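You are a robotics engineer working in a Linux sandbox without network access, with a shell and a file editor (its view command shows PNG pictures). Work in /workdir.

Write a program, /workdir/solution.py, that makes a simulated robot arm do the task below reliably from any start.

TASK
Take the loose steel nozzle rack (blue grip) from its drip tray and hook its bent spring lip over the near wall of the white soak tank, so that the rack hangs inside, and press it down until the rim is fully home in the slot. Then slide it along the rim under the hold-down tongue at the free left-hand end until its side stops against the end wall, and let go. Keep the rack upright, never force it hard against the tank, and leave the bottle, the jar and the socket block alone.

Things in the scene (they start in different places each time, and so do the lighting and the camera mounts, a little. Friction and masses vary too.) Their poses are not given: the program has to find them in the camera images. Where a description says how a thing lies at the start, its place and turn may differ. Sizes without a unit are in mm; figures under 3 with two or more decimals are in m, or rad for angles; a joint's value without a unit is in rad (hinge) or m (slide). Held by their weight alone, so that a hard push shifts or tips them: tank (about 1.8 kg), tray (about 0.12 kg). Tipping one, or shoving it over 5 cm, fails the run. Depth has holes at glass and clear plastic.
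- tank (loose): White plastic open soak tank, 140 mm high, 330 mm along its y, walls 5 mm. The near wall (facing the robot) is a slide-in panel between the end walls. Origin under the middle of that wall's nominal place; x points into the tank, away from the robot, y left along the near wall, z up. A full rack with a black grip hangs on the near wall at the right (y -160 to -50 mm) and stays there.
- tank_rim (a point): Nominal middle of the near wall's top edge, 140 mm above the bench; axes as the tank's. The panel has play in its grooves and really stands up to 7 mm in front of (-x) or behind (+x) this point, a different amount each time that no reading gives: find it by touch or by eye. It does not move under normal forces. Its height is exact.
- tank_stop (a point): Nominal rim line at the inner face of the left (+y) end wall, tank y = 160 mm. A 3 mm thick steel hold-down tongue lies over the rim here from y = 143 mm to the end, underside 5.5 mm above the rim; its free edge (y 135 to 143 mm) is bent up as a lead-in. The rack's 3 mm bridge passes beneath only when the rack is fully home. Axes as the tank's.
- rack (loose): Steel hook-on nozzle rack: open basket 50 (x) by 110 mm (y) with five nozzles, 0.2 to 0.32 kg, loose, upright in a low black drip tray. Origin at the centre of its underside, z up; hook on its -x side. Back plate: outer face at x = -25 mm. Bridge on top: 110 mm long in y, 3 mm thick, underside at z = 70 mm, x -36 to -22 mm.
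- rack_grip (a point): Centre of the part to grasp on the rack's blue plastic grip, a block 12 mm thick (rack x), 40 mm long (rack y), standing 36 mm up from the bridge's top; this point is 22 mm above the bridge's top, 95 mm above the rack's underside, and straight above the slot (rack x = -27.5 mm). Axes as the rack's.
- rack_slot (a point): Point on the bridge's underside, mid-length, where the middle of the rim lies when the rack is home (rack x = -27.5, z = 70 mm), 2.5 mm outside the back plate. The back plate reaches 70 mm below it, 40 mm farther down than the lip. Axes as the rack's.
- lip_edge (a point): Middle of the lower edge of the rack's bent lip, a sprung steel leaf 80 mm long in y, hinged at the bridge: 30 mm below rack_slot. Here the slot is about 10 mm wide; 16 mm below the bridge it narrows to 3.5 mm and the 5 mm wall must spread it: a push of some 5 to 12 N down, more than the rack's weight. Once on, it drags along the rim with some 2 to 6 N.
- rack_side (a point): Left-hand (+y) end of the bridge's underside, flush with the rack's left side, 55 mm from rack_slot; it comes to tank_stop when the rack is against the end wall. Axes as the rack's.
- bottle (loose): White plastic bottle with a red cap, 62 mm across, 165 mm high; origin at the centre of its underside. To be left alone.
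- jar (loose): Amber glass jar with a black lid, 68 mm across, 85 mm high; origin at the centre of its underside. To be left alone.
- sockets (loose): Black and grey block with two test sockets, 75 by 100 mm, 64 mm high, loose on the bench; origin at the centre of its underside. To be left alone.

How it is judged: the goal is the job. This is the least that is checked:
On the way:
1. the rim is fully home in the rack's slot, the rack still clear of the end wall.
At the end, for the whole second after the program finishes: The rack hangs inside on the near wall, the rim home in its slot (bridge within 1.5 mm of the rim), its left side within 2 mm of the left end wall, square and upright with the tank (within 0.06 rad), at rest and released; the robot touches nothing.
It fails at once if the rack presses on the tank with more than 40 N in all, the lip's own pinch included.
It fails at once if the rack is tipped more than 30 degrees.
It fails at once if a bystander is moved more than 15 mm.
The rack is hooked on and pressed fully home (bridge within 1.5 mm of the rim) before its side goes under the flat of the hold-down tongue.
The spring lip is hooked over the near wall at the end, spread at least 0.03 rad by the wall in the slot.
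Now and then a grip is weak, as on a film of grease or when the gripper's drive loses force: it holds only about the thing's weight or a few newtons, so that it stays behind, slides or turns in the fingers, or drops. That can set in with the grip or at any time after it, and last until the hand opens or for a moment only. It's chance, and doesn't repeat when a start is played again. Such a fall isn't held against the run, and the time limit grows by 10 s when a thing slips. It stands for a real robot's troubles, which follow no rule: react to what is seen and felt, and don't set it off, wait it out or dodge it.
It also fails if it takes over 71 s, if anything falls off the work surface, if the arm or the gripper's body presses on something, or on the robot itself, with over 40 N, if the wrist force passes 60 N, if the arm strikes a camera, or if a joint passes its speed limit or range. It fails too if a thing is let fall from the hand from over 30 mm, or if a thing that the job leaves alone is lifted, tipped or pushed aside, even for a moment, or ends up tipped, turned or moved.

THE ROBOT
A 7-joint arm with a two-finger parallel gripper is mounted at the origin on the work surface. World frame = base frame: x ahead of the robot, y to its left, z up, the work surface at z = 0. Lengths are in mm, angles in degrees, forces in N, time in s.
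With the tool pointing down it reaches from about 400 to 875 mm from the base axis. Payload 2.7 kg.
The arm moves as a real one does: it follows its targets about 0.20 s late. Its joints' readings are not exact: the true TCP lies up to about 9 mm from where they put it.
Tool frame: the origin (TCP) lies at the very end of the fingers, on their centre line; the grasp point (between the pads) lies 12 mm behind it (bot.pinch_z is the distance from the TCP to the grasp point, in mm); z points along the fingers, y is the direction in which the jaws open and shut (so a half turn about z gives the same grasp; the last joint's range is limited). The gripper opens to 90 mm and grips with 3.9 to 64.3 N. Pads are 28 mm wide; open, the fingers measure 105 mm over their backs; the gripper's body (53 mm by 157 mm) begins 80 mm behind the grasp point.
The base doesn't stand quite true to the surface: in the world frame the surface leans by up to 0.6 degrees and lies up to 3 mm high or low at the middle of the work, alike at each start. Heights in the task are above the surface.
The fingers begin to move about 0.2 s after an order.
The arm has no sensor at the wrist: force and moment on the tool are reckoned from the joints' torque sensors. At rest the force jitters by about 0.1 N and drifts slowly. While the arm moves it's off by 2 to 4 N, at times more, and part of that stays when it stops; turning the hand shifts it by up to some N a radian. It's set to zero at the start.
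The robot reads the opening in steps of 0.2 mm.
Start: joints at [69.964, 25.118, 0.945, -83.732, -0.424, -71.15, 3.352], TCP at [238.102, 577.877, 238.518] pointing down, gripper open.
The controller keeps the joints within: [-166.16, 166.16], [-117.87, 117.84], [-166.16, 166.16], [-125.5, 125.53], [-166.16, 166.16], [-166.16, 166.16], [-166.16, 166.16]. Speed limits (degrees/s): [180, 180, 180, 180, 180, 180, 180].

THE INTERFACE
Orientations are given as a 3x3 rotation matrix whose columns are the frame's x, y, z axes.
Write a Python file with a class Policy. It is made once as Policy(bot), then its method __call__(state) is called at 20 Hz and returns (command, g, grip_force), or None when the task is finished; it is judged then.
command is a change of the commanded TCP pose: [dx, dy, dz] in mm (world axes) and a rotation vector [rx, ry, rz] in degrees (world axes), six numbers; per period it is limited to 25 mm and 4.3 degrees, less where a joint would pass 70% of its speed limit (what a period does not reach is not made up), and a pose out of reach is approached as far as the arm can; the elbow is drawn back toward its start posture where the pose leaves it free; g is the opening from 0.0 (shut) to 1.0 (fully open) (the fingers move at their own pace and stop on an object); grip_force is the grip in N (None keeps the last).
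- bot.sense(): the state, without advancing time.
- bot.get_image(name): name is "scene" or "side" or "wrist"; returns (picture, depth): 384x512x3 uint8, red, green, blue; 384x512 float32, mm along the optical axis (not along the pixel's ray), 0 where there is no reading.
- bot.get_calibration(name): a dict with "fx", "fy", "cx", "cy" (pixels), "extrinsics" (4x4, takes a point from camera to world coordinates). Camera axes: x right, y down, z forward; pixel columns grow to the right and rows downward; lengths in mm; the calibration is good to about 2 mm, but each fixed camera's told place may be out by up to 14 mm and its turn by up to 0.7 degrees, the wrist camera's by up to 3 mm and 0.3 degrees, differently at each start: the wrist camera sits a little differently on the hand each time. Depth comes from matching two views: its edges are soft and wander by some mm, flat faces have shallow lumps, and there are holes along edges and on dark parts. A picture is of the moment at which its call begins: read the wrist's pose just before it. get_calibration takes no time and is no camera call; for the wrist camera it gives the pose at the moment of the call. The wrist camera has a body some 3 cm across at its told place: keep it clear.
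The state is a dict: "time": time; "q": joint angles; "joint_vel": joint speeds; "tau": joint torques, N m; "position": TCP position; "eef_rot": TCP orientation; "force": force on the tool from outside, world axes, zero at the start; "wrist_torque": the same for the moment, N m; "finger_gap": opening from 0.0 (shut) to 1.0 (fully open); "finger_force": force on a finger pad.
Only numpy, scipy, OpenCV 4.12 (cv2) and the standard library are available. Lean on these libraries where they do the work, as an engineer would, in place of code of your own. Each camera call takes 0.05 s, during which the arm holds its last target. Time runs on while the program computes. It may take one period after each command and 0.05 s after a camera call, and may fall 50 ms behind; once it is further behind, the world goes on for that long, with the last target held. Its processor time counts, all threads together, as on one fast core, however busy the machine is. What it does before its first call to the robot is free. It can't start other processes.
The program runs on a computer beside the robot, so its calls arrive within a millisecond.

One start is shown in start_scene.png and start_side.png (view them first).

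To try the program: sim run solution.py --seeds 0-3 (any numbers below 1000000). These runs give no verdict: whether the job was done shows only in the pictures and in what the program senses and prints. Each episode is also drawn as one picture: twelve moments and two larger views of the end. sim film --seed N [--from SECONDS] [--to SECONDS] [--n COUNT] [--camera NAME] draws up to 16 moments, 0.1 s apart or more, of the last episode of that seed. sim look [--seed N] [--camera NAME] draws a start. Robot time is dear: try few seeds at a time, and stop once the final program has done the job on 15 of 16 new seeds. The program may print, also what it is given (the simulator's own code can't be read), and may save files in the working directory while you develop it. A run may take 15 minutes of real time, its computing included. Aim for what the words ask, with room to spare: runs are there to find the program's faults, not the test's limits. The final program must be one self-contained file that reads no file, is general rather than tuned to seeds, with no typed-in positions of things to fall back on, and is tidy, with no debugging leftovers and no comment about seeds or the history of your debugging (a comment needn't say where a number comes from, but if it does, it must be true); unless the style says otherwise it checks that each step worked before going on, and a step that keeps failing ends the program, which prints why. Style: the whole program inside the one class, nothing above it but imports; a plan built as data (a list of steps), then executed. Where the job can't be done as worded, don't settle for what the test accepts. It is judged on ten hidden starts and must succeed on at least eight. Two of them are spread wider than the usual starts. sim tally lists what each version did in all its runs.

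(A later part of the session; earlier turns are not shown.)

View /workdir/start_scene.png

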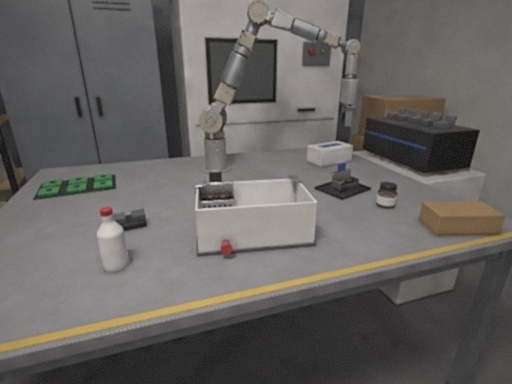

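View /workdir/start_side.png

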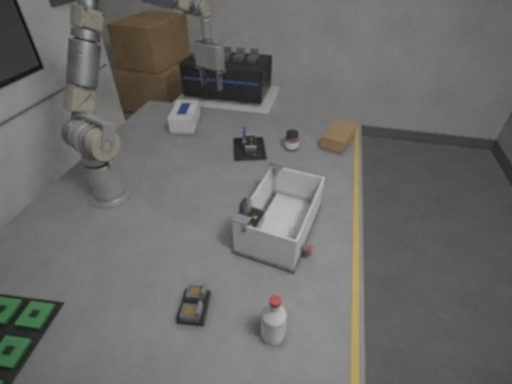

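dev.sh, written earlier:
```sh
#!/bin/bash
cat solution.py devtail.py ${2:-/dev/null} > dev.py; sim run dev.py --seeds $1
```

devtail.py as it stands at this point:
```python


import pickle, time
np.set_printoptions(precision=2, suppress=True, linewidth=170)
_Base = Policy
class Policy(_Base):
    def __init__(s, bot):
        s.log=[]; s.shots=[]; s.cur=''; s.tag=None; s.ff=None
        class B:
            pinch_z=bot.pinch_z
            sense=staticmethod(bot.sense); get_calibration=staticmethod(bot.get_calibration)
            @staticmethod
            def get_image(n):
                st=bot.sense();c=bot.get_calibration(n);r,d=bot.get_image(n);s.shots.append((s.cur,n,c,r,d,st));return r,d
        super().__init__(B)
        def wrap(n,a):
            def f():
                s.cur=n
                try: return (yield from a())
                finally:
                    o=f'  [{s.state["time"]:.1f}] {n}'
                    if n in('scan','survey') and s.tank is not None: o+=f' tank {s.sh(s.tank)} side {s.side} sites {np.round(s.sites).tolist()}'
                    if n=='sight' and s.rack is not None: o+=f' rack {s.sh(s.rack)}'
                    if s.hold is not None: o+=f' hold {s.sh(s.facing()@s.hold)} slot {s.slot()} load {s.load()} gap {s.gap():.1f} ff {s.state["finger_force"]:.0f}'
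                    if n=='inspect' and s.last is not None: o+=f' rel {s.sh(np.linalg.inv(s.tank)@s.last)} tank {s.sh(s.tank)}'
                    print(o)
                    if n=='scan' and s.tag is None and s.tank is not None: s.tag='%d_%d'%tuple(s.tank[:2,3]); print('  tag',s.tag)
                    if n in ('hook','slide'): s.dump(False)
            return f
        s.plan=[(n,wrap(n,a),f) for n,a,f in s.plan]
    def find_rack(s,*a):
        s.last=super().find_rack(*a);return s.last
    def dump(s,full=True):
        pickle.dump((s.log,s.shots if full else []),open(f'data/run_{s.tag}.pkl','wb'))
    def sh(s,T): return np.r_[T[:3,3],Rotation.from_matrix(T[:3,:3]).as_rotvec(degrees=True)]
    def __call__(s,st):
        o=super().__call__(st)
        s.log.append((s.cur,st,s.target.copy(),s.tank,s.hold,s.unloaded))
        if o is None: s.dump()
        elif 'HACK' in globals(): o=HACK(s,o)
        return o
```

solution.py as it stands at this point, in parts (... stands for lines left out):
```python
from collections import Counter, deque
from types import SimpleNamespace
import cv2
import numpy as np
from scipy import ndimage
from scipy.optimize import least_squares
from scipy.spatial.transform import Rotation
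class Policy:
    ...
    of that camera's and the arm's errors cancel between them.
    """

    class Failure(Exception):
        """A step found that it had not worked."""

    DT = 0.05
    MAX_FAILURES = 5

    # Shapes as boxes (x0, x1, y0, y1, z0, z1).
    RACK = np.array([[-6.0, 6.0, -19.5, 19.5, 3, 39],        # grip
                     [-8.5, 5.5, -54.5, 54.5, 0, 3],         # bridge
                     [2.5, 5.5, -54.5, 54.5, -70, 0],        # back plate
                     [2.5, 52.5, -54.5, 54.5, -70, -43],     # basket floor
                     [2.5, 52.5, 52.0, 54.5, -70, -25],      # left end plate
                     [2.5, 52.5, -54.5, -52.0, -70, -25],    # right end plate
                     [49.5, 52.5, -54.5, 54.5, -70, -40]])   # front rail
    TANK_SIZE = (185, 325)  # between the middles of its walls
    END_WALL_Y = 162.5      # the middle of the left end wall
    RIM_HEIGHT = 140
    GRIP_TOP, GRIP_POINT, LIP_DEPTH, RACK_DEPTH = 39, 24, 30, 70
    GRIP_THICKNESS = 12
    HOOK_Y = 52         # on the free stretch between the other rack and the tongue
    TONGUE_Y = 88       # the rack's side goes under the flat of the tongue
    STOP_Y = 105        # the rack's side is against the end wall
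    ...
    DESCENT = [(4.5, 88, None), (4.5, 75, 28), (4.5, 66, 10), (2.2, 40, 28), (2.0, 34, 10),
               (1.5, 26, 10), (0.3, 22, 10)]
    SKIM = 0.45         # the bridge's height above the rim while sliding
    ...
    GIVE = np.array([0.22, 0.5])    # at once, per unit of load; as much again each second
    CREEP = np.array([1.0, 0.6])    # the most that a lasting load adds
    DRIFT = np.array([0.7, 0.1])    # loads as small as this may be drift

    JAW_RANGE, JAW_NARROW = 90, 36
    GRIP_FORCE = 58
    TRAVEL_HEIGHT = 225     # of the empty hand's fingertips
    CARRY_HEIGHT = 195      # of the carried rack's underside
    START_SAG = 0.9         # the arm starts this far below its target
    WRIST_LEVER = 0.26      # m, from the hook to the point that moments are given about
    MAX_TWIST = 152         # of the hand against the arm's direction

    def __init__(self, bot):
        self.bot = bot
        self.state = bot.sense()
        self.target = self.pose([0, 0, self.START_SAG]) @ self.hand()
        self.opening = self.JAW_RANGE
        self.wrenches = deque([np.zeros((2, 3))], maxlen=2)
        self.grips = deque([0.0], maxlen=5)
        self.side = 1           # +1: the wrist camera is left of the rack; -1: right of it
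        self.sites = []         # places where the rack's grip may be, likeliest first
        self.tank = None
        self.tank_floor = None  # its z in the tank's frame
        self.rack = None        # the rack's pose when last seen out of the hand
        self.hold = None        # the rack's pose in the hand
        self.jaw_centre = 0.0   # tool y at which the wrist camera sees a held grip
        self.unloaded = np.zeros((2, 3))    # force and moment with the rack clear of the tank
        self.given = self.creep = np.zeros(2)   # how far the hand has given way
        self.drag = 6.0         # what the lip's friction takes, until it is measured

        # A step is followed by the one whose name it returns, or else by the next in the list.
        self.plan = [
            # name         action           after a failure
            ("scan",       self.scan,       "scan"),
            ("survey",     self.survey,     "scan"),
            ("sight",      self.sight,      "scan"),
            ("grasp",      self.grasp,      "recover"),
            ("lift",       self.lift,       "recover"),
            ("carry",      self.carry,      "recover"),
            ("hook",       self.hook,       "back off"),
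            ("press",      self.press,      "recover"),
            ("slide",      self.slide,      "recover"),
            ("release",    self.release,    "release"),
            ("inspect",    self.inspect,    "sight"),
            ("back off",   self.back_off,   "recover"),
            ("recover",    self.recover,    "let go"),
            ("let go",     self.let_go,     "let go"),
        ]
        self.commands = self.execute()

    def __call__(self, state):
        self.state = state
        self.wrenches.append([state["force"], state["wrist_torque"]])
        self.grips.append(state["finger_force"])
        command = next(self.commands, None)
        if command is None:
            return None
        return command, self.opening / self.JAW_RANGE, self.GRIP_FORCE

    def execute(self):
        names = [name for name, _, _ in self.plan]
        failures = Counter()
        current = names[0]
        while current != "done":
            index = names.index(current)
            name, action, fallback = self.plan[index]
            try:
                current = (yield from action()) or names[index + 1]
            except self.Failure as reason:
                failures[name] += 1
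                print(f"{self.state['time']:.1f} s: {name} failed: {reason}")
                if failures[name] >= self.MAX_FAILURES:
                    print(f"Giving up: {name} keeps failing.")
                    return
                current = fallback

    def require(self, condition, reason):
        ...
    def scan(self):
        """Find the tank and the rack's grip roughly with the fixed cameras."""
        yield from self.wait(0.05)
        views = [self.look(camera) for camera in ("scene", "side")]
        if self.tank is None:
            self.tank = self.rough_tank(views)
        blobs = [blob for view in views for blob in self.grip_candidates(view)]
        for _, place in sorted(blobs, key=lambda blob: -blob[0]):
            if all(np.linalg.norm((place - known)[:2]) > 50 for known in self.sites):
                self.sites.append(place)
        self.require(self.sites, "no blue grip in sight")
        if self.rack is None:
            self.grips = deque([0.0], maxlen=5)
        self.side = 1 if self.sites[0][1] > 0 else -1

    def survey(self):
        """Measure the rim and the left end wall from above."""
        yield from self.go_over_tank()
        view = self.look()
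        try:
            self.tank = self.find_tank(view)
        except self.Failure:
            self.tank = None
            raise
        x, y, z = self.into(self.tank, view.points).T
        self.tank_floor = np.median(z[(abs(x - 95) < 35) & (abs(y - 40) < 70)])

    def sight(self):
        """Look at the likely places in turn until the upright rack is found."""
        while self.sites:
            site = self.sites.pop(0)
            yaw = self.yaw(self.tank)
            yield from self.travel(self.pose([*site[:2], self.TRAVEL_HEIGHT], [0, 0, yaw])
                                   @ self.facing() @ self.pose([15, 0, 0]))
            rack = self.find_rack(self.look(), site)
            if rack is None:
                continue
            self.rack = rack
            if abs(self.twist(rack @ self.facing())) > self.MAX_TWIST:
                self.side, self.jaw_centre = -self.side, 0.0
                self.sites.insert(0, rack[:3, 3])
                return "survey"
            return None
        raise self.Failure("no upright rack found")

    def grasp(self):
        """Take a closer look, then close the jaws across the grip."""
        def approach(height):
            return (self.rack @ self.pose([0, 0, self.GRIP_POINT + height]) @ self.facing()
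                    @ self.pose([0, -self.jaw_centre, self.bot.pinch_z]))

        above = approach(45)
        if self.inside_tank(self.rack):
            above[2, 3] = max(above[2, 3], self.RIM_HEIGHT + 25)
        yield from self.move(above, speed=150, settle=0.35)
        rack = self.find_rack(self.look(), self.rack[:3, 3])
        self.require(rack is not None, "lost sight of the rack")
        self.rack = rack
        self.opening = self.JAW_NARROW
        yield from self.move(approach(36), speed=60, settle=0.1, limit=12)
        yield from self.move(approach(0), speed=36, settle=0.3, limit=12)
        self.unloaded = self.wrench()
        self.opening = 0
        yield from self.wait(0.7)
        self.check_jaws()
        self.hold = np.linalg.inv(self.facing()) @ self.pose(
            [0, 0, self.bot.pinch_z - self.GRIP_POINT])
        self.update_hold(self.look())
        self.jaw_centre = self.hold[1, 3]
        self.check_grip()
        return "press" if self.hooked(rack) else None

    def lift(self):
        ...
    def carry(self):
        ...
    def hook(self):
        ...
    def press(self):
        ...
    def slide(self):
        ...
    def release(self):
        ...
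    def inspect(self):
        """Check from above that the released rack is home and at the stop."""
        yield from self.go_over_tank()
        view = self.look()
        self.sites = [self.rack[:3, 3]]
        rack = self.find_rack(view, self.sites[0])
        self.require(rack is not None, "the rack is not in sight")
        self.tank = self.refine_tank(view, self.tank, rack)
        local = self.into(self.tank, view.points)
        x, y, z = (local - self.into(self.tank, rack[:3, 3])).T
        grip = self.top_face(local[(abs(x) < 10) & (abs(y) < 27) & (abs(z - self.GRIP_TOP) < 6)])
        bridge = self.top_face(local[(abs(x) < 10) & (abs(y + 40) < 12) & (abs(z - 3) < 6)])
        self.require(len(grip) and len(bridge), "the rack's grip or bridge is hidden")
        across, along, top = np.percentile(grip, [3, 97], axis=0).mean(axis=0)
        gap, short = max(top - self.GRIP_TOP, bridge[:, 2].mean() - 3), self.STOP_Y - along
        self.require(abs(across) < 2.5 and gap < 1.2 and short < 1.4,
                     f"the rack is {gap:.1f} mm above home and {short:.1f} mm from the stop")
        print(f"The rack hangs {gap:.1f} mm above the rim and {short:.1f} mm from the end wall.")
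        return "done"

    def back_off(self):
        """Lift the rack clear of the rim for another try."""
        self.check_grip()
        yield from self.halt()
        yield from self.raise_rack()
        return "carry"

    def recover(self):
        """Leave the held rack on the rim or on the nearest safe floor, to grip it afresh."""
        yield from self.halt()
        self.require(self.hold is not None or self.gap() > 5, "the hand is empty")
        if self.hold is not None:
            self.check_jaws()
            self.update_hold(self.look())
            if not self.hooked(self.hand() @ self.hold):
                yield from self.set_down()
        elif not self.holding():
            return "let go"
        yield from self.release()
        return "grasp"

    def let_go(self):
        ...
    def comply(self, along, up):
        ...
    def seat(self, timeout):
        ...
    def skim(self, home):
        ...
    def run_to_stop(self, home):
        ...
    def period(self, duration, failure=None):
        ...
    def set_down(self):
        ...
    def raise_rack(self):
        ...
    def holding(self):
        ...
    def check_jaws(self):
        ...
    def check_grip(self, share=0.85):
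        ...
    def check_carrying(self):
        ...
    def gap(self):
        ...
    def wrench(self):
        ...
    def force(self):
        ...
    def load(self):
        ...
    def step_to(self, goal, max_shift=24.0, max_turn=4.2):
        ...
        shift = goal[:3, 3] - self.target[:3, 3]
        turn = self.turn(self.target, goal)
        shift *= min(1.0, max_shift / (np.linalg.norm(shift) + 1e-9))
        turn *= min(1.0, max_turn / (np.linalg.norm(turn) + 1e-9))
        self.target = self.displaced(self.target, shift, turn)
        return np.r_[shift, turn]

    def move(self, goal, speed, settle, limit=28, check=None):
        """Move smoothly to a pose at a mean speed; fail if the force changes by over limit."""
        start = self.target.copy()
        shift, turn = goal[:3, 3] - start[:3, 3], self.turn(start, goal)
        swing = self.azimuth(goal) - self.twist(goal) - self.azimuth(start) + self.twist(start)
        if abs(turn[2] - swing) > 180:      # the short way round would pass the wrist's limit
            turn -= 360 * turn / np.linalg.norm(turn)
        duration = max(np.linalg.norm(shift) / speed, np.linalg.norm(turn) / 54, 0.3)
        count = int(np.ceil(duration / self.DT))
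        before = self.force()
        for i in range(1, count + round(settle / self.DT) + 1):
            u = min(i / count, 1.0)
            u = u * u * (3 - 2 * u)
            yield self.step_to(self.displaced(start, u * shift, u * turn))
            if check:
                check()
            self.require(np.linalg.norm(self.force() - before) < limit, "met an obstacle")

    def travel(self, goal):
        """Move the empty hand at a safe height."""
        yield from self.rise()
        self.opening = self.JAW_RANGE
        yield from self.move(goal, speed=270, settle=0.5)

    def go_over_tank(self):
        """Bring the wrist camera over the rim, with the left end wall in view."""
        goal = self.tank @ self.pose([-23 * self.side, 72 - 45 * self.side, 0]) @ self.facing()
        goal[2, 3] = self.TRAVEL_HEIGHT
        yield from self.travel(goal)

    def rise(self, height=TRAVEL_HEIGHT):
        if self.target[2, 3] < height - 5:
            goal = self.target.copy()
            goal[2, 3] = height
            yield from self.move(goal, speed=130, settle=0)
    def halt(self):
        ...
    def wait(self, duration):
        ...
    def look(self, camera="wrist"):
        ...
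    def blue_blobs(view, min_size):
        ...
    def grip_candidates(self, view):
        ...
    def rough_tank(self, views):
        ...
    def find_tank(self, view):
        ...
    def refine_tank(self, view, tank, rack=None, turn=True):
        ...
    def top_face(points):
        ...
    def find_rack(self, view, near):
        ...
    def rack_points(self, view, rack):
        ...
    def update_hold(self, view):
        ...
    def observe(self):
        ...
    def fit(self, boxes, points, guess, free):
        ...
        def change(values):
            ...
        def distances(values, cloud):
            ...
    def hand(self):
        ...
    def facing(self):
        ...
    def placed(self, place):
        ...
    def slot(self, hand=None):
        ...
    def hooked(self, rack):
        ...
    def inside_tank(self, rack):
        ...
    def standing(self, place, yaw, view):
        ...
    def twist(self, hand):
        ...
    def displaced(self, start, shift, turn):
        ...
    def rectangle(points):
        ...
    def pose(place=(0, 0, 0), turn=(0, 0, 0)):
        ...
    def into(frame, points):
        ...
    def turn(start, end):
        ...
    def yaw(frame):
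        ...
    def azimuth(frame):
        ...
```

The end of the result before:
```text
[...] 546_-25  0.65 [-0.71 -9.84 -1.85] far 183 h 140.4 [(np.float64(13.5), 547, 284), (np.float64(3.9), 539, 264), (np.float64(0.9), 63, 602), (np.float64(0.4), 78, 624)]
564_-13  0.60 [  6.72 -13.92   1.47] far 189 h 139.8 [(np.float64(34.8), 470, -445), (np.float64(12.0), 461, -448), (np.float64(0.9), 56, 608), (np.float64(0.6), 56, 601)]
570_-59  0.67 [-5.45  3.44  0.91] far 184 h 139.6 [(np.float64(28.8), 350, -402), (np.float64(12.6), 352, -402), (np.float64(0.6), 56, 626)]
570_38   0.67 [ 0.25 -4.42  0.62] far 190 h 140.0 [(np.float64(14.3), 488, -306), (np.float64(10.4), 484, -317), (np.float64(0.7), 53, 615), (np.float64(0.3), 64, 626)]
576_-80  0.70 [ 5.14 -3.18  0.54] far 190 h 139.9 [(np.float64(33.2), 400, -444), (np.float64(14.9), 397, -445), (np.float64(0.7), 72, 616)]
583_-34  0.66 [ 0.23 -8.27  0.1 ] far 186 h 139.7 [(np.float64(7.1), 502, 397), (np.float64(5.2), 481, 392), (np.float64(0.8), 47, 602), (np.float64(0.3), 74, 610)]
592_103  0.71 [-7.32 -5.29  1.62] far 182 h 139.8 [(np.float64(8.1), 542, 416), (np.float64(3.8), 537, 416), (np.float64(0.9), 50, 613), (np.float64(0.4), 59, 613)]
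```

```bash
cd /workdir; python3 - <<'E'
exec(open('ed.py').read())
cut('            # name         action','        self.commands','''            # name       action         after a failure, failures allowed
            ("scan",     self.scan,     "scan",     2),
            ("survey",   self.survey,   "scan",     2),
            ("sight",    self.sight,    "scan",     2),
            ("grasp",    self.grasp,    "recover",  4),
            ("lift",     self.lift,     "recover",  4),
            ("carry",    self.carry,    "recover",  3),
            ("hook",     self.hook,     "back off", 3),
            ("press",    self.press,    "recover",  4),
            ("slide",    self.slide,    "recover",  4),
            ("release",  self.release,  "release",  2),
            ("inspect",  self.inspect,  "sight",    3),
            ("back off", self.back_off, "recover",  3),
            ("recover",  self.recover,  "let go",   4),
            ("let go",   self.let_go,   "let go",   2),
        ]
''')
rep('for name, _, _ in self.plan','for name, *_ in self.plan')
rep('name, action, fallback = ','name, action, fallback, allowed = ')
rep('>= self.MAX_FAILURES','> allowed')
rep('    MAX_FAILURES = 5\n','    LAST_RETRY = 57     # there is no time to grip the rack again after this\n')
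cut('        self.require(self.sites, "no blue','    def survey','''        if self.rack is not None and self.tank_floor is not None:
            return "sight"
        self.side = -1 if self.sites and self.sites[0][1] < 0 else 1
        return None

''')
cut('            yaw = self.yaw(self.tank)','            rack = self.find_rack(self.look(), site)','''            goal = self.pose([*site[:2], self.TRAVEL_HEIGHT], [0, 0, self.yaw(self.tank)])
            goal = goal @ self.facing() @ self.pose([15, 0, 0])
            excess = self.twist(goal) - np.clip(self.twist(goal), -self.MAX_TWIST, self.MAX_TWIST)
            yield from self.travel(self.displaced(goal, 0, [0, 0, excess]))
''')
rep('"no upright rack found"','"no upright rack found: it is hidden or has fallen over"')
rep('''        self.check_grip()
        yield from self.halt()
        yield from self.raise_rack()''','''        yield from self.halt()
        self.check_grip()
        self.require(not self.update_hold(self.look()), "the rack slips in the fingers")
        yield from self.raise_rack()''')
rep('CARRY_HEIGHT = 195','CARRY_HEIGHT = 200')
cut('    def move(self','    def travel','''    def move(self, goal, speed, settle, limit=28, check=None):
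        """Move smoothly to a pose at a mean speed; fail if the force changes by over limit.

        The path is straight in radius, azimuth and height, so it keeps away from the base.
        """
        start = self.target.copy()
        first, last = (np.array([np.hypot(*end[:2, 3]), self.azimuth(end), end[2, 3]])
                       for end in (start, goal))
        turn = self.turn(start, goal)
        swing = last[1] - first[1] - self.twist(goal) + self.twist(start)
        if abs(turn[2] - swing) > 180:      # the short way round would pass the wrist's limit
            turn -= 360 * turn / np.linalg.norm(turn)
        length = np.linalg.norm((last - first) * [1, np.radians(max(first[0], last[0])), 1])
        count = int(np.ceil(max(length / speed, np.linalg.norm(turn) / 54, 0.3) / self.DT))
        before = self.force()
        for i in range(1, count + round(settle / self.DT) + 1):
            u = min(i / count, 1.0)
            u = u * u * (3 - 2 * u)
            radius, azimuth, height = first + u * (last - first)
            place = [radius * np.cos(np.radians(azimuth)), radius * np.sin(np.radians(azimuth)),
                     height]
            yield self.step_to(self.displaced(start, place - start[:3, 3], u * turn))
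            if check:
                check()
            self.require(np.linalg.norm(self.force() - before) < limit, "met an obstacle")
        if settle > 0.3 and np.linalg.norm((self.hand() - goal)[:3, 3]) > 10:
            yield from self.wait(0.5)
            self.target = self.hand()       # the controller left part of the move out

''')
cut('        self.require(abs(across) < 2.5','        print(f"The rack hangs','''        margin = 0.5 if self.state["time"] < self.LAST_RETRY else 0
        self.require(abs(across) < 2.5 and gap < 1.5 - margin and short < 2 - 1.4 * margin,
                     f"the rack is {gap:.1f} mm above home and {short:.1f} mm from the stop")
''')
save()
E
sed -i 's/s.plan=\[(n,wrap(n,a),f) for n,a,f in s.plan\]/s.plan=[(n,wrap(n,a),*f) for n,a,*f in s.plan]/' devtail.py; cat solution.py | sed -n 1,420p
```

```text
from collections import Counter, deque
from types import SimpleNamespace

import cv2
import numpy as np
from scipy import ndimage
from scipy.optimize import least_squares
from scipy.spatial.transform import Rotation


class Policy:
    """Hang the nozzle rack on the tank's near wall and slide it to the left stop.

    Units are mm, degrees, N and s; poses are 4x4 matrices. The rack's frame lies at
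    rack_slot and the tank's on the middle of the real rim, so the rack is home when its
    x and z in the tank's frame are zero. Both are measured with the wrist camera, so most
    of that camera's and the arm's errors cancel between them.
    """

    class Failure(Exception):
        """A step found that it had not worked."""

    DT = 0.05
    LAST_RETRY = 57     # there is no time to grip the rack again after this

    # Shapes as boxes (x0, x1, y0, y1, z0, z1).
    RACK = np.array([[-6.0, 6.0, -19.5, 19.5, 3, 39],        # grip
                     [-8.5, 5.5, -54.5, 54.5, 0, 3],         # bridge
                     [2.5, 5.5, -54.5, 54.5, -70, 0],        # back plate
                     [2.5, 52.5, -54.5, 54.5, -70, -43],     # basket floor
                     [2.5, 52.5, 52.0, 54.5, -70, -25],      # left end plate
                     [2.5, 52.5, -54.5, -52.0, -70, -25],    # right end plate
                     [49.5, 52.5, -54.5, 54.5, -70, -40]])   # front rail
    TANK_SIZE = (185, 325)  # between the middles of its walls
    END_WALL_Y = 162.5      # the middle of the left end wall
    RIM_HEIGHT = 140
    GRIP_TOP, GRIP_POINT, LIP_DEPTH, RACK_DEPTH = 39, 24, 30, 70
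    GRIP_THICKNESS = 12
    HOOK_Y = 52         # on the free stretch between the other rack and the tongue
    TONGUE_Y = 88       # the rack's side goes under the flat of the tongue
    STOP_Y = 105        # the rack's side is against the end wall

    # The rack's way down on to the rim: x and z in the tank's frame, and the speed to there.
    # It is slow where the basket's underside and the lip's edge pass the rim.
    DESCENT = [(4.5, 88, None), (4.5, 75, 28), (4.5, 66, 10), (2.2, 40, 28), (2.0, 34, 10),
               (1.5, 26, 10), (0.3, 22, 10)]

    SKIM = 0.45         # the bridge's height above the rim while sliding
    # Giving way to the wall: first its push (mm, N), then its twist (degrees, N m).
    GIVE = np.array([0.22, 0.5])    # at once, per unit of load; as much again each second
    CREEP = np.array([1.0, 0.6])    # the most that a lasting load adds
    DRIFT = np.array([0.7, 0.1])    # loads as small as this may be drift

    JAW_RANGE, JAW_NARROW = 90, 36
    GRIP_FORCE = 58
    TRAVEL_HEIGHT = 225     # of the empty hand's fingertips
    CARRY_HEIGHT = 200      # of the carried rack's underside
    START_SAG = 0.9         # the arm starts this far below its target
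    WRIST_LEVER = 0.26      # m, from the hook to the point that moments are given about
    MAX_TWIST = 152         # of the hand against the arm's direction

    def __init__(self, bot):
        self.bot = bot
        self.state = bot.sense()
        self.target = self.pose([0, 0, self.START_SAG]) @ self.hand()
        self.opening = self.JAW_RANGE
        self.wrenches = deque([np.zeros((2, 3))], maxlen=2)
        self.grips = deque([0.0], maxlen=5)
        self.side = 1           # +1: the wrist camera is left of the rack; -1: right of it
        self.sites = []         # places where the rack's grip may be, likeliest first
        self.tank = None
        self.tank_floor = None  # its z in the tank's frame
        self.rack = None        # the rack's pose when last seen out of the hand
        self.hold = None        # the rack's pose in the hand
        self.jaw_centre = 0.0   # tool y at which the wrist camera sees a held grip
        self.unloaded = np.zeros((2, 3))    # force and moment with the rack clear of the tank
        self.given = self.creep = np.zeros(2)   # how far the hand has given way
        self.drag = 6.0         # what the lip's friction takes, until it is measured

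        # A step is followed by the one whose name it returns, or else by the next in the list.
        self.plan = [
            # name       action         after a failure, failures allowed
            ("scan",     self.scan,     "scan",     2),
            ("survey",   self.survey,   "scan",     2),
            ("sight",    self.sight,    "scan",     2),
            ("grasp",    self.grasp,    "recover",  4),
            ("lift",     self.lift,     "recover",  4),
            ("carry",    self.carry,    "recover",  3),
            ("hook",     self.hook,     "back off", 3),
            ("press",    self.press,    "recover",  4),
            ("slide",    self.slide,    "recover",  4),
            ("release",  self.release,  "release",  2),
            ("inspect",  self.inspect,  "sight",    3),
            ("back off", self.back_off, "recover",  3),
            ("recover",  self.recover,  "let go",   4),
            ("let go",   self.let_go,   "let go",   2),
        ]
        self.commands = self.execute()

    def __call__(self, state):
        self.state = state
        self.wrenches.append([state["force"], state["wrist_torque"]])
        self.grips.append(state["finger_force"])
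        command = next(self.commands, None)
        if command is None:
            return None
        return command, self.opening / self.JAW_RANGE, self.GRIP_FORCE

    def execute(self):
        names = [name for name, *_ in self.plan]
        failures = Counter()
        current = names[0]
        while current != "done":
            index = names.index(current)
            name, action, fallback, allowed = self.plan[index]
            try:
                current = (yield from action()) or names[index + 1]
            except self.Failure as reason:
                failures[name] += 1
                print(f"{self.state['time']:.1f} s: {name} failed: {reason}")
                if failures[name] > allowed:
                    print(f"Giving up: {name} keeps failing.")
                    return
                current = fallback

    def require(self, condition, reason):
        if not condition:
            raise self.Failure(reason)

    # ------------------------------------------------------------------ steps

    def scan(self):
        """Find the tank and the rack's grip roughly with the fixed cameras."""
        yield from self.wait(0.05)
        views = [self.look(camera) for camera in ("scene", "side")]
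        if self.tank is None:
            self.tank = self.rough_tank(views)
        blobs = [blob for view in views for blob in self.grip_candidates(view)]
        for _, place in sorted(blobs, key=lambda blob: -blob[0]):
            if all(np.linalg.norm((place - known)[:2]) > 50 for known in self.sites):
                self.sites.append(place)
        if self.rack is not None and self.tank_floor is not None:
            return "sight"
        self.side = -1 if self.sites and self.sites[0][1] < 0 else 1
        return None

    def survey(self):
        """Measure the rim and the left end wall from above."""
        yield from self.go_over_tank()
        view = self.look()
        try:
            self.tank = self.find_tank(view)
        except self.Failure:
            self.tank = None
            raise
        x, y, z = self.into(self.tank, view.points).T
        self.tank_floor = np.median(z[(abs(x - 95) < 35) & (abs(y - 40) < 70)])

    def sight(self):
        """Look at the likely places in turn until the upright rack is found."""
        while self.sites:
            site = self.sites.pop(0)
            goal = self.pose([*site[:2], self.TRAVEL_HEIGHT], [0, 0, self.yaw(self.tank)])
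            goal = goal @ self.facing() @ self.pose([15, 0, 0])
            excess = self.twist(goal) - np.clip(self.twist(goal), -self.MAX_TWIST, self.MAX_TWIST)
            yield from self.travel(self.displaced(goal, 0, [0, 0, excess]))
            rack = self.find_rack(self.look(), site)
            if rack is None:
                continue
            self.rack = rack
            if abs(self.twist(rack @ self.facing())) > self.MAX_TWIST:
                self.side, self.jaw_centre = -self.side, 0.0
                self.sites.insert(0, rack[:3, 3])
                return "survey"
            return None
        raise self.Failure("no upright rack found: it is hidden or has fallen over")

    def grasp(self):
        """Take a closer look, then close the jaws across the grip."""
        def approach(height):
            return (self.rack @ self.pose([0, 0, self.GRIP_POINT + height]) @ self.facing()
                    @ self.pose([0, -self.jaw_centre, self.bot.pinch_z]))

        above = approach(45)
        if self.inside_tank(self.rack):
            above[2, 3] = max(above[2, 3], self.RIM_HEIGHT + 25)
        yield from self.move(above, speed=150, settle=0.35)
        rack = self.find_rack(self.look(), self.rack[:3, 3])
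        self.require(rack is not None, "lost sight of the rack")
        self.rack = rack
        self.opening = self.JAW_NARROW
        yield from self.move(approach(36), speed=60, settle=0.1, limit=12)
        yield from self.move(approach(0), speed=36, settle=0.3, limit=12)
        self.unloaded = self.wrench()
        self.opening = 0
        yield from self.wait(0.7)
        self.check_jaws()
        self.hold = np.linalg.inv(self.facing()) @ self.pose(
            [0, 0, self.bot.pinch_z - self.GRIP_POINT])
        self.update_hold(self.look())
        self.jaw_centre = self.hold[1, 3]
        self.check_grip()
        return "press" if self.hooked(rack) else None

    def lift(self):
        """Raise the rack a little, see that it came along, and go on up to carrying height."""
        yield from self.move(self.pose([0, 0, 15]) @ self.target, speed=40, settle=0.3,
                             check=self.check_grip)
        self.require(not self.update_hold(self.look()), "the rack slips in the fingers")
        yield from self.raise_rack()

    def carry(self):
        """Bring the rack over the free stretch of the rim, its basket just inside the wall."""
        x, z, _ = self.DESCENT[0]
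        high = self.CARRY_HEIGHT + self.RACK_DEPTH - self.RIM_HEIGHT
        yield from self.move(self.placed([x, self.HOOK_Y, high]), speed=230, settle=0,
                             check=self.check_carrying)
        yield from self.move(self.placed([x, self.HOOK_Y, z]), speed=60, settle=0.35,
                             check=self.check_carrying)
        self.observe()
        slip = self.facing() @ self.hold
        self.require(slip[2, 3] > self.bot.pinch_z - self.GRIP_POINT - 12 and abs(slip[1, 3]) < 12
                     and slip[2, 2] > np.cos(np.radians(10)), "the rack has slipped too far")

    def hook(self):
        """Lower the back plate inside the wall, then the lip's mouth over the rim."""
        x, z, _ = self.DESCENT[0]
        goal = self.placed([x, self.HOOK_Y, z])
        if np.linalg.norm((goal - self.target)[:3, 3]) > 2.5:
            yield from self.move(goal, speed=20, settle=0.2, limit=10, check=self.check_jaws)
        before = self.force()
        for x, z, speed in self.DESCENT[1:]:
            self.unloaded = self.wrench()
            goal = self.placed([x, self.HOOK_Y, z])
            while np.linalg.norm((goal - self.target)[:3, 3]) > 0.01:
                yield self.step_to(goal, speed * self.DT, max_turn=0.5)
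                self.check_jaws()
                self.require(np.linalg.norm(self.force() - before) < 9, "the rack met the rim")

    def press(self):
        """Push the wall through the lip's throat until the bridge rests on the rim."""
        self.given = self.creep = np.zeros(2)
        yield from self.seat(timeout=9)
        self.require(not self.observe(), "the rack slips in the fingers")
        gap = self.slot()[2]
        self.require(abs(gap) < 1.5, f"the bridge is {gap:.1f} mm off the rim")

    def slide(self):
        """Slide left until the end wall is felt, and seat the rack there.

        The bridge only skims the rim: bearing down adds enough friction to drag the tank.
        """
        home = self.slot()[2]
        calm = 0
        for _ in self.period(2):
            calm = calm + 1 if self.load()[2] < 3.5 else 0
            if calm > 6:
                break
            yield self.comply(0, self.skim(home))
        for _ in range(2):
            yield from self.run_to_stop(home)
            place = self.hold[0, 3]
            self.observe()
            if abs(self.hold[0, 3] - place) < 1 and self.slot()[1] > self.STOP_Y - 1.5:
                break
        else:
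            raise self.Failure("the rack does not slide with the hand")
        yield from self.seat(timeout=4)

    def release(self):
        """Open the jaws, remembering where the rack was left."""
        if self.hold is not None:
            self.rack, self.hold = self.hand() @ self.hold, None
        self.opening = self.JAW_NARROW + 10
        yield from self.wait(0.6)
        self.require(self.gap() > self.JAW_NARROW - 6, "the jaws did not open")

    def inspect(self):
        """Check from above that the released rack is home and at the stop."""
        yield from self.go_over_tank()
        view = self.look()
        self.sites = [self.rack[:3, 3]]
        rack = self.find_rack(view, self.sites[0])
        self.require(rack is not None, "the rack is not in sight")
        self.tank = self.refine_tank(view, self.tank, rack)
        local = self.into(self.tank, view.points)
        x, y, z = (local - self.into(self.tank, rack[:3, 3])).T
        grip = self.top_face(local[(abs(x) < 10) & (abs(y) < 27) & (abs(z - self.GRIP_TOP) < 6)])
        bridge = self.top_face(local[(abs(x) < 10) & (abs(y + 40) < 12) & (abs(z - 3) < 6)])
        self.require(len(grip) and len(bridge), "the rack's grip or bridge is hidden")
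        across, along, top = np.percentile(grip, [3, 97], axis=0).mean(axis=0)
        gap, short = max(top - self.GRIP_TOP, bridge[:, 2].mean() - 3), self.STOP_Y - along
        margin = 0.5 if self.state["time"] < self.LAST_RETRY else 0
        self.require(abs(across) < 2.5 and gap < 1.5 - margin and short < 2 - 1.4 * margin,
                     f"the rack is {gap:.1f} mm above home and {short:.1f} mm from the stop")
        print(f"The rack hangs {gap:.1f} mm above the rim and {short:.1f} mm from the end wall.")
        return "done"

    def back_off(self):
        """Lift the rack clear of the rim for another try."""
        yield from self.halt()
        self.check_grip()
        self.require(not self.update_hold(self.look()), "the rack slips in the fingers")
        yield from self.raise_rack()
        return "carry"

    def recover(self):
        """Leave the held rack on the rim or on the nearest safe floor, to grip it afresh."""
        yield from self.halt()
        self.require(self.hold is not None or self.gap() > 5, "the hand is empty")
        if self.hold is not None:
            self.check_jaws()
            self.update_hold(self.look())
            if not self.hooked(self.hand() @ self.hold):
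                yield from self.set_down()
        elif not self.holding():
            return "let go"
        yield from self.release()
        return "grasp"

    def let_go(self):
        """Open the hand and start a search for the rack from where it was lost."""
        yield from self.release()
        yield from self.rise()
        self.sites = [self.rack[:3, 3]]
        return "scan"

    # ------------------------------------------------------------------ contact

    def comply(self, along, up):
        """One period's move along the rim and upward, in mm/s.

        The hand gives way to the wall's push and twist, so that the slot does not bind.
        """
        self.check_grip()
        load = self.load()
        self.require(np.linalg.norm(load[:3]) < 24, "the rack is pushing too hard")
        wall = load[[0, 3]]
        steady = wall - np.clip(wall, -self.DRIFT, self.DRIFT)
        self.creep = np.clip(self.creep + self.GIVE * steady * self.DT, -self.CREEP, self.CREEP)
        given = self.GIVE * wall + self.creep
        (sideways, turn), self.given = given - self.given, given
        axes = self.tank[:3, :3]
        return self.step_to(self.displaced(
            self.target, axes @ [sideways, along * self.DT, up * self.DT], axes @ [0, 0, turn]))

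    def seat(self, timeout):
        """Press down until, at the rim's height, the force rises well above the lip's friction."""
        frictions = []
        for _ in self.period(timeout, "the rack does not go home"):
            gap, push = self.slot()[2], self.load()[2]
            self.require(gap > -4, "the hand went down without meeting the rim")
            if 3 < gap < 12:
                frictions.append(push)
            if gap < 2 and push > (np.median(frictions) + 5 if len(frictions) > 5 else 8):
                return
            yield self.comply(0, np.clip(0.7 * (push - 17), -9 if gap > 5 else -3.5, 3))

    def skim(self, home):
        """The upward speed that keeps the bridge just above home, its height on the rim."""
        wanted = home + self.SKIM
        # Joint friction keeps a push, or a rise, locked in until the target backs well off.
        relief = 1.2 * np.clip(self.load()[2] - 3.5, 0, 5.5)
        dip = 1.5 * np.clip(self.slot()[2] - wanted, 0, 1.5)
        return np.clip((wanted + relief - dip - self.slot(self.target)[2]) / self.DT, -60, 14)

    def run_to_stop(self, home):
        """Move left until the drag rises at the end wall, or its place is just passed."""
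        drags, speed = [], 0.0
        for ticks in self.period(12, "the rack does not reach the end wall"):
            _, y, z = self.slot()
            short, drag = self.STOP_Y - y, -self.load()[1]
            if short < -1.3 or (short < 1 and drag > self.drag + 2.5):
                return
            if short > 3 and ticks > 16:
                drags.append(drag)
                self.drag = np.median(drags[-20:])
            riding_high = z - home > 1.1 and self.TONGUE_Y - 16 < y < self.TONGUE_Y
            speed = min(0 if riding_high else np.clip(1.2 * short, 5, 16), speed + 1.5)
            yield self.comply(speed, self.skim(home))

    def period(self, duration, failure=None):
        """Count control periods for a time; fail with a given reason if it runs out."""
        yield from range(round(duration / self.DT))
        self.require(failure is None, failure)

    def set_down(self):
        """Stand the held rack where it was picked up or, if nearer, on the tank's floor."""
        rack = self.hand() @ self.hold
        floor = self.tank @ self.pose([60, self.HOOK_Y, self.tank_floor + self.RACK_DEPTH])
        place = min(self.rack, floor, key=lambda spot: np.linalg.norm((spot - rack)[:2, 3]))
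        above = place @ np.linalg.inv(self.hold)
        above[2, 3] = self.target[2, 3]
        if np.linalg.norm((above - self.target)[:2, 3]) > 8:
            above[2, 3] += 8
            yield from self.move(above, speed=150, settle=0.2, check=self.check_jaws)
            self.update_hold(self.look())
        while (height := (self.target @ self.hold - place)[2, 3]) > 12:
            drop = height - 30 if height > 50 else height - 8
            yield from self.move(self.pose([0, 0, -drop]) @ self.target, speed=120, settle=0.25,
                                 check=self.check_jaws)
            self.update_hold(self.look())
        before = self.force()
        while self.force()[2] - before[2] < 5 and (self.hand() @ self.hold - place)[2, 3] > -1:
            yield self.step_to(self.pose([0, 0, -8 * self.DT]) @ self.target)

    def raise_rack(self):
        rise = self.CARRY_HEIGHT + self.RACK_DEPTH - (self.target @ self.hold)[2, 3]
        yield from self.move(self.pose([0, 0, rise]) @ self.target, speed=170, settle=0,
                             check=self.check_grip)

    def holding(self):
        return abs(self.gap() - self.GRIP_THICKNESS) < 5

    def check_jaws(self):
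        self.require(self.holding(), f"the jaws are {self.gap():.1f} mm apart, not on the grip")

    def check_grip(self, share=0.85):
        self.check_jaws()
        self.require(max(self.grips) > share * self.GRIP_FORCE, "the grip has gone weak")
```

```bash
cd /workdir; python3 - <<'E'
exec(open('ed.py').read())
rep('''self.recover,  "let go",   4)''','''self.recover,  "recover",  3)''')
cut('''        self.require(self.hold is not None or self.gap() > 5''','''        yield from self.release()
        return "grasp"''','''        if self.hold is None or not self.holding():
            return "let go"
        self.update_hold(self.look())
        if not self.hooked(self.hand() @ self.hold):
            yield from self.set_down()
''')
rep('''            self.tank = None
            raise''','''            self.tank = self.tank_floor = None
            raise''')
rep('''        if self.rack is not None and self.tank_floor is not None:''','''        if self.rack is not None and self.tank_floor is not None:   # the tank is surveyed''')
cut('            if gap < 2 and push >','    def skim','''            friction = np.median(frictions) if len(frictions) > 5 else 3
            if (gap < 1 and push > friction + 4) or (gap < 2.5 and push > 14):
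                return
            yield self.comply(0, np.clip(0.7 * (push - 19), -9 if gap > 4.5 else -2.4, 3))

''')
rep('JAW_RANGE, JAW_NARROW = 90, 36','JAW_RANGE, JAW_CLEAR, JAW_NARROW = 90, 46, 34')
rep('self.JAW_NARROW + 10','self.JAW_CLEAR')
rep('self.gap() > self.JAW_NARROW - 6','self.gap() > self.JAW_NARROW')
rep('''        above = approach(45)
''','''        self.opening = self.JAW_CLEAR
        above = approach(45)
''')
rep('''        yield from self.move(approach(36), speed=60, settle=0.1, limit=12)
''','''        yield from self.move(approach(36), speed=60, settle=0, limit=12)
''')
rep('    # Shapes as boxes','    # The rack as boxes')
rep('''        yield from self.seat(timeout=9)''','''        yield from self.seat(timeout=10)''')
save()
E
cat > hack3.py <<'E'

def HACK(s,o):
    k=int(s.tag.split('_')[0]) if s.tag else 0
    if k==546:   # start with the wrong side and a tight wrist limit
        if s.ff is None and s.cur=='survey': s.ff=1
        return o
    when={570:('lift',1.05),583:('carry',2.1),535:('slide',3.5)}.get(k)
    if s.cur==when[0] and s.ff is None and s.state['finger_force']>55: s.ff=s.state['time']+when[1]
    if k==535 and s.ff is not None and s.ff<s.state['time']<s.ff+0.2: return o[0],12.5/90,o[2]
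    if k!=535 and s.ff is not None and s.ff<s.state['time']<s.ff+0.35: return o[0],15/90,o[2]
    return o
_scan=_Base.scan
def scan2(s):
    r=yield from _scan(s)
    if int(s.tank[1,3])<0 and s.rack is None and abs(s.sites[0][0]-547)<5: s.side=-s.side; s.MAX_TWIST=100
    return r
_Base.scan=scan2
E
python3 - <<'E'
s=open('/workdir/devtail.py').read()
s=s.replace("if n=='scan' and s.tag is None and s.tank is not None: s.tag='%d_%d'%tuple(s.tank[:2,3]); print('  tag',s.tag)","if n=='survey' and s.tag is None and s.tank is not None: s.tag='%d_%d'%tuple(s.tank[:2,3]); print('  tag',s.tag)")
open('/workdir/devtail.py','w').write(s)
s=open('/workdir/hack3.py').read()
s=s.replace("""    if k==546:   # start with the wrong side and a tight wrist limit
        if s.ff is None and s.cur=='survey': s.ff=1
        return o
    when={570:('lift',1.05),583:('carry',2.1),535:('slide',3.5)}.get(k)
""","""    k=min((580,597,546,555),key=lambda a:abs(a-k)) if k else 0
    if k==546 and abs(int(s.tag.split('_')[1])+70)>10: k=555
    when={580:('lift',1.05),597:('carry',2.1),546:('slide',3.5)}.get(k)
    if when is None: return o
""").replace("k==535","k==546").replace("k!=535","k!=546")
open('/workdir/hack3.py','w').write(s)
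E
(./dev.sh 10-10 hack3.py; ./dev.sh 12-12 hack3.py; ./dev.sh 16-17 hack3.py) | grep -v -E 'drawn' | cut -c1-190
```

```text
seed 10: ran (24.27 s, 0.32 s of it while the program computed)
  peaks (forces smoothed over 0.04 s; joint_speed as a share of its limit): {'wrist_N': 15.11, 'joint_speed': 0.27}
  printed:
      [0.1] scan tank [576.14 -68.03 140.     0.     0.    -9.  ] side -1 sites [[351.0, -402.0, 108.0], [56.0, 627.0, 117.0]]
      [4.0] survey tank [581.31 -72.25 137.45   0.29   0.49  -9.81] side -1 sites [[351.0, -402.0, 108.0], [56.0, 627.0, 117.0]]
      tag 581_-72
      [6.8] sight rack [ 356.58 -408.04   71.39    0.45    0.23    7.44]
      [10.3] grasp hold [  1.19  -0.45 -12.05  -0.04   0.    -0.  ] slot [-163.48 -369.43  -66.16] load [-2.29  2.18  9.77 -0.01] gap 11.9 ff 58
      [11.8] lift hold [  1.31  -0.51 -12.05  -0.03   0.     0.  ] slot [-163.22 -369.39   44.88] load [-0.35  0.3   0.55 -0.25] gap 15.0 ff 0
    11.8 s: lift failed: the grip has gone weak
      [12.2] recover hold [  1.31  -0.51 -12.05  -0.03   0.     0.  ] slot [-162.69 -369.66   51.07] load [-1.    0.55  1.96 -0.21] gap 0.4 ff 0
      [13.1] let go
      [13.2] scan tank [581.31 -72.25 137.45   0.29   0.49  -9.81] side -1 sites [[358.0, -409.0, 188.0], [57.0, 623.0, 118.0]]
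      [20.9] sight rack [ 358.4  -409.06  188.38    0.13    0.11    8.41]
    20.9 s: sight failed: no upright rack found: it is hidden or has fallen over
      [21.1] scan tank [581.31 -72.25 137.45   0.29   0.49  -9.81] side -1 sites [[58.0, 626.0, 117.0]]
      [21.9] sight rack [ 358.4  -409.06  188.38    0.13    0.11    8.41]
    21.9 s: sight failed: no upright rack found: it is hidden or has fallen over
      [22.1] scan tank [581.31 -72.25 137.45   0.29   0.49  -9.81] side -1 sites [[58.0, 626.0, 117.0]]
      [22.9] sight rack [ 358.4  -409.06  188.38    0.13    0.11    8.41]
    22.9 s: sight failed: no upright rack found: it is hidden or has fallen over
    Giving up: sight keeps failing.
1 run
seed 12: ran (23.21 s, 0.36 s of it while the program computed)
  peaks (forces smoothed over 0.04 s; joint_speed as a share of its limit): {'wrist_N': 3.84, 'joint_speed': 0.25}
  printed:
      [0.1] scan tank [596.14 -43.03 140.     0.     0.    -9.  ] side 1 sites [[503.0, 398.0, 80.0], [48.0, 602.0, 104.0]]
      [3.8] survey tank [597.97 -34.77 140.86   0.4    0.7   -9.06] side 1 sites [[503.0, 398.0, 80.0], [48.0, 602.0, 104.0]]
      tag 597_-34
      [6.0] sight rack [489.06 404.11  76.48   0.37   0.75  13.83]
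      [9.6] grasp hold [  0.39  -0.2  -12.04  -0.01  -0.    -0.  ] slot [-176.06  415.17  -69.18] load [-0.12  0.51  2.88  0.11] gap 11.9 ff 58
      [11.4] lift hold [  0.41  -0.33 -11.98  -0.11  -0.    -0.  ] slot [-176.19  416.26  107.29] load [-0.1   0.45 -2.13  0.41] gap 11.9 ff 58
      [14.0] carry hold [  0.41  -0.33 -11.98  -0.11  -0.    -0.  ] slot [ 4.72 52.63 98.13] load [-0.82  0.55  1.62  0.3 ] gap 15.0 ff 0
    14.0 s: carry failed: the grip has gone weak
      [14.4] recover hold [  0.41  -0.33 -11.98  -0.11  -0.    -0.  ] slot [ 3.63 52.59 93.65] load [-0.75  0.32  1.54  0.17] gap 0.4 ff 0
      [15.0] let go
      [15.1] scan tank [597.97 -34.77 140.86   0.4    0.7   -9.06] side 1 sites [[611.0, 16.0, 235.0], [46.0, 604.0, 104.0]]
      [19.9] sight rack [610.93  15.85 234.77   0.45   0.97  -9.07]
    19.9 s: sight failed: no upright rack found: it is hidden or has fallen over
      [20.0] scan tank [597.97 -34.77 140.86   0.4    0.7   -9.06] side 1 sites [[48.0, 602.0, 105.0]]
      [20.9] sight rack [610.93  15.85 234.77   0.45   0.97  -9.07]
    20.9 s: sight failed: no upright rack found: it is hidden or has fallen over
      [21.0] scan tank [597.97 -34.77 140.86   0.4    0.7   -9.06] side 1 sites [[47.0, 603.0, 104.0]]
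      [21.9] sight rack [610.93  15.85 234.77   0.45   0.97  -9.07]
    21.9 s: sight failed: no upright rack found: it is hidden or has fallen over
    Giving up: sight keeps failing.
1 run
seed 16: ran (36.5 s, 0.95 s of it while the program computed)
  peaks (forces smoothed over 0.04 s; joint_speed as a share of its limit): {'wrist_N': 10.05, 'joint_speed': 0.5}
  printed:
      [0.1] scan tank [550.51 -37.83 140.     0.     0.    -6.  ] side -1 sites [[548.0, 285.0, 89.0], [63.0, 602.0, 93.0]]
      [4.4] survey tank [550.46 -25.74 139.75   0.4    0.71  -4.28] side -1 sites [[548.0, 285.0, 89.0], [63.0, 602.0, 93.0]]
      tag 550_-25
      [5.7] sight rack [530.47 286.22  73.92   0.2    0.82 -17.61]
      [9.3] survey tank [552.27 -27.82 139.83   0.37   0.49  -4.13] side 1 sites [[530.0, 286.0, 74.0], [63.0, 602.0, 93.0]]
      [11.1] sight rack [532.35 283.88  73.96   0.16   0.6  -18.21]
      [14.6] grasp hold [  0.31  -0.36 -12.05   0.02   0.     0.  ] slot [-42.62 308.43 -67.61] load [0.79 0.98 1.37 0.02] gap 11.9 ff 58
      [16.5] lift hold [  0.32  -0.39 -12.06   0.03  -0.     0.  ] slot [-43.25 309.79 111.77] load [-2.17  1.63 -4.57 -0.12] gap 11.9 ff 58
      [18.8] carry hold [  0.32  -0.29 -12.02   0.04   0.     0.  ] slot [ 4.62 50.7  89.13] load [-1.55  0.45 -2.92 -0.15] gap 11.9 ff 58
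      [23.1] hook hold [  0.32  -0.29 -12.02   0.04   0.     0.  ] slot [ 0.8  52.09 23.5 ] load [-0.24  0.63  0.69  0.07] gap 11.9 ff 58
      [26.5] press hold [  0.33  -0.34 -12.    -0.12  -0.     0.  ] slot [-0.19 52.7   0.05] load [-2.77  0.65  7.57  0.  ] gap 11.9 ff 58
      [33.0] slide hold [  0.35  -0.43 -12.1   -0.14   0.     0.  ] slot [  0.51 105.7    0.02] load [ 2.68 -7.09  7.41 -0.34] gap 11.9 ff 58
      [33.6] release
    The rack hangs 0.2 mm above the rim and -1.0 mm from the end wall.
      [35.1] inspect rel [  0.74 105.66   0.04  -0.01  -0.02  -0.04] tank [553.02 -26.08 139.86   0.37   0.49  -4.19]
seed 17: ran (33.78 s, 0.53 s of it while the program computed)
  peaks (forces smoothed over 0.04 s; joint_speed as a share of its limit): {'wrist_N': 11.71, 'joint_speed': 0.29}
  printed:
      [0.1] scan tank [550.13 -82.66 140.     0.     0.    -3.  ] side 1 sites [[370.0, 359.0, 96.0], [53.0, 609.0, 97.0]]
      [4.1] survey tank [546.55 -70.24 140.86   0.45   0.4   -3.78] side 1 sites [[370.0, 359.0, 96.0], [53.0, 609.0, 97.0]]
      tag 546_-70
      [6.4] sight rack [358.71 366.    76.72   0.34   0.46  23.38]
      [9.9] grasp hold [  0.49   0.25 -11.81   0.08   0.     0.  ] slot [-217.15  421.61  -68.67] load [-0.08  0.15  1.19 -0.01] gap 11.9 ff 58
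      [11.8] lift hold [  0.6    0.34 -11.67  -0.05  -0.     0.  ] slot [-218.39  426.11  106.18] load [-0.11  0.23 -1.55 -0.29] gap 11.9 ff 58
      [14.9] carry hold [  0.51   0.25 -11.63  -0.04   0.     0.  ] slot [ 4.58 52.04 88.04] load [-0.43 -0.43 -3.21  0.28] gap 11.9 ff 58
      [19.2] hook hold [  0.51   0.25 -11.63  -0.04   0.     0.  ] slot [ 0.91 52.37 23.45] load [-0.35  0.11 -0.81 -0.01] gap 11.9 ff 58
      [22.8] press hold [  0.32   0.17 -11.67  -0.17   0.     0.  ] slot [-0.5  52.96  0.11] load [-1.82  0.53  5.29 -0.08] gap 11.9 ff 58
      [30.3] slide hold [  0.24  -2.89 -12.37  -0.56   0.     0.  ] slot [ -0.37 106.56   0.23] load [ 0.24 -0.42  7.86 -0.32] gap 11.9 ff 58
      [30.9] release
    The rack hangs 0.3 mm above the rim and -0.6 mm from the end wall.
      [32.4] inspect rel [  0.81 105.34   0.23   0.     0.02  -0.61] tank [546.   -66.34 140.79   0.45   0.4   -4.46]
2 run
```

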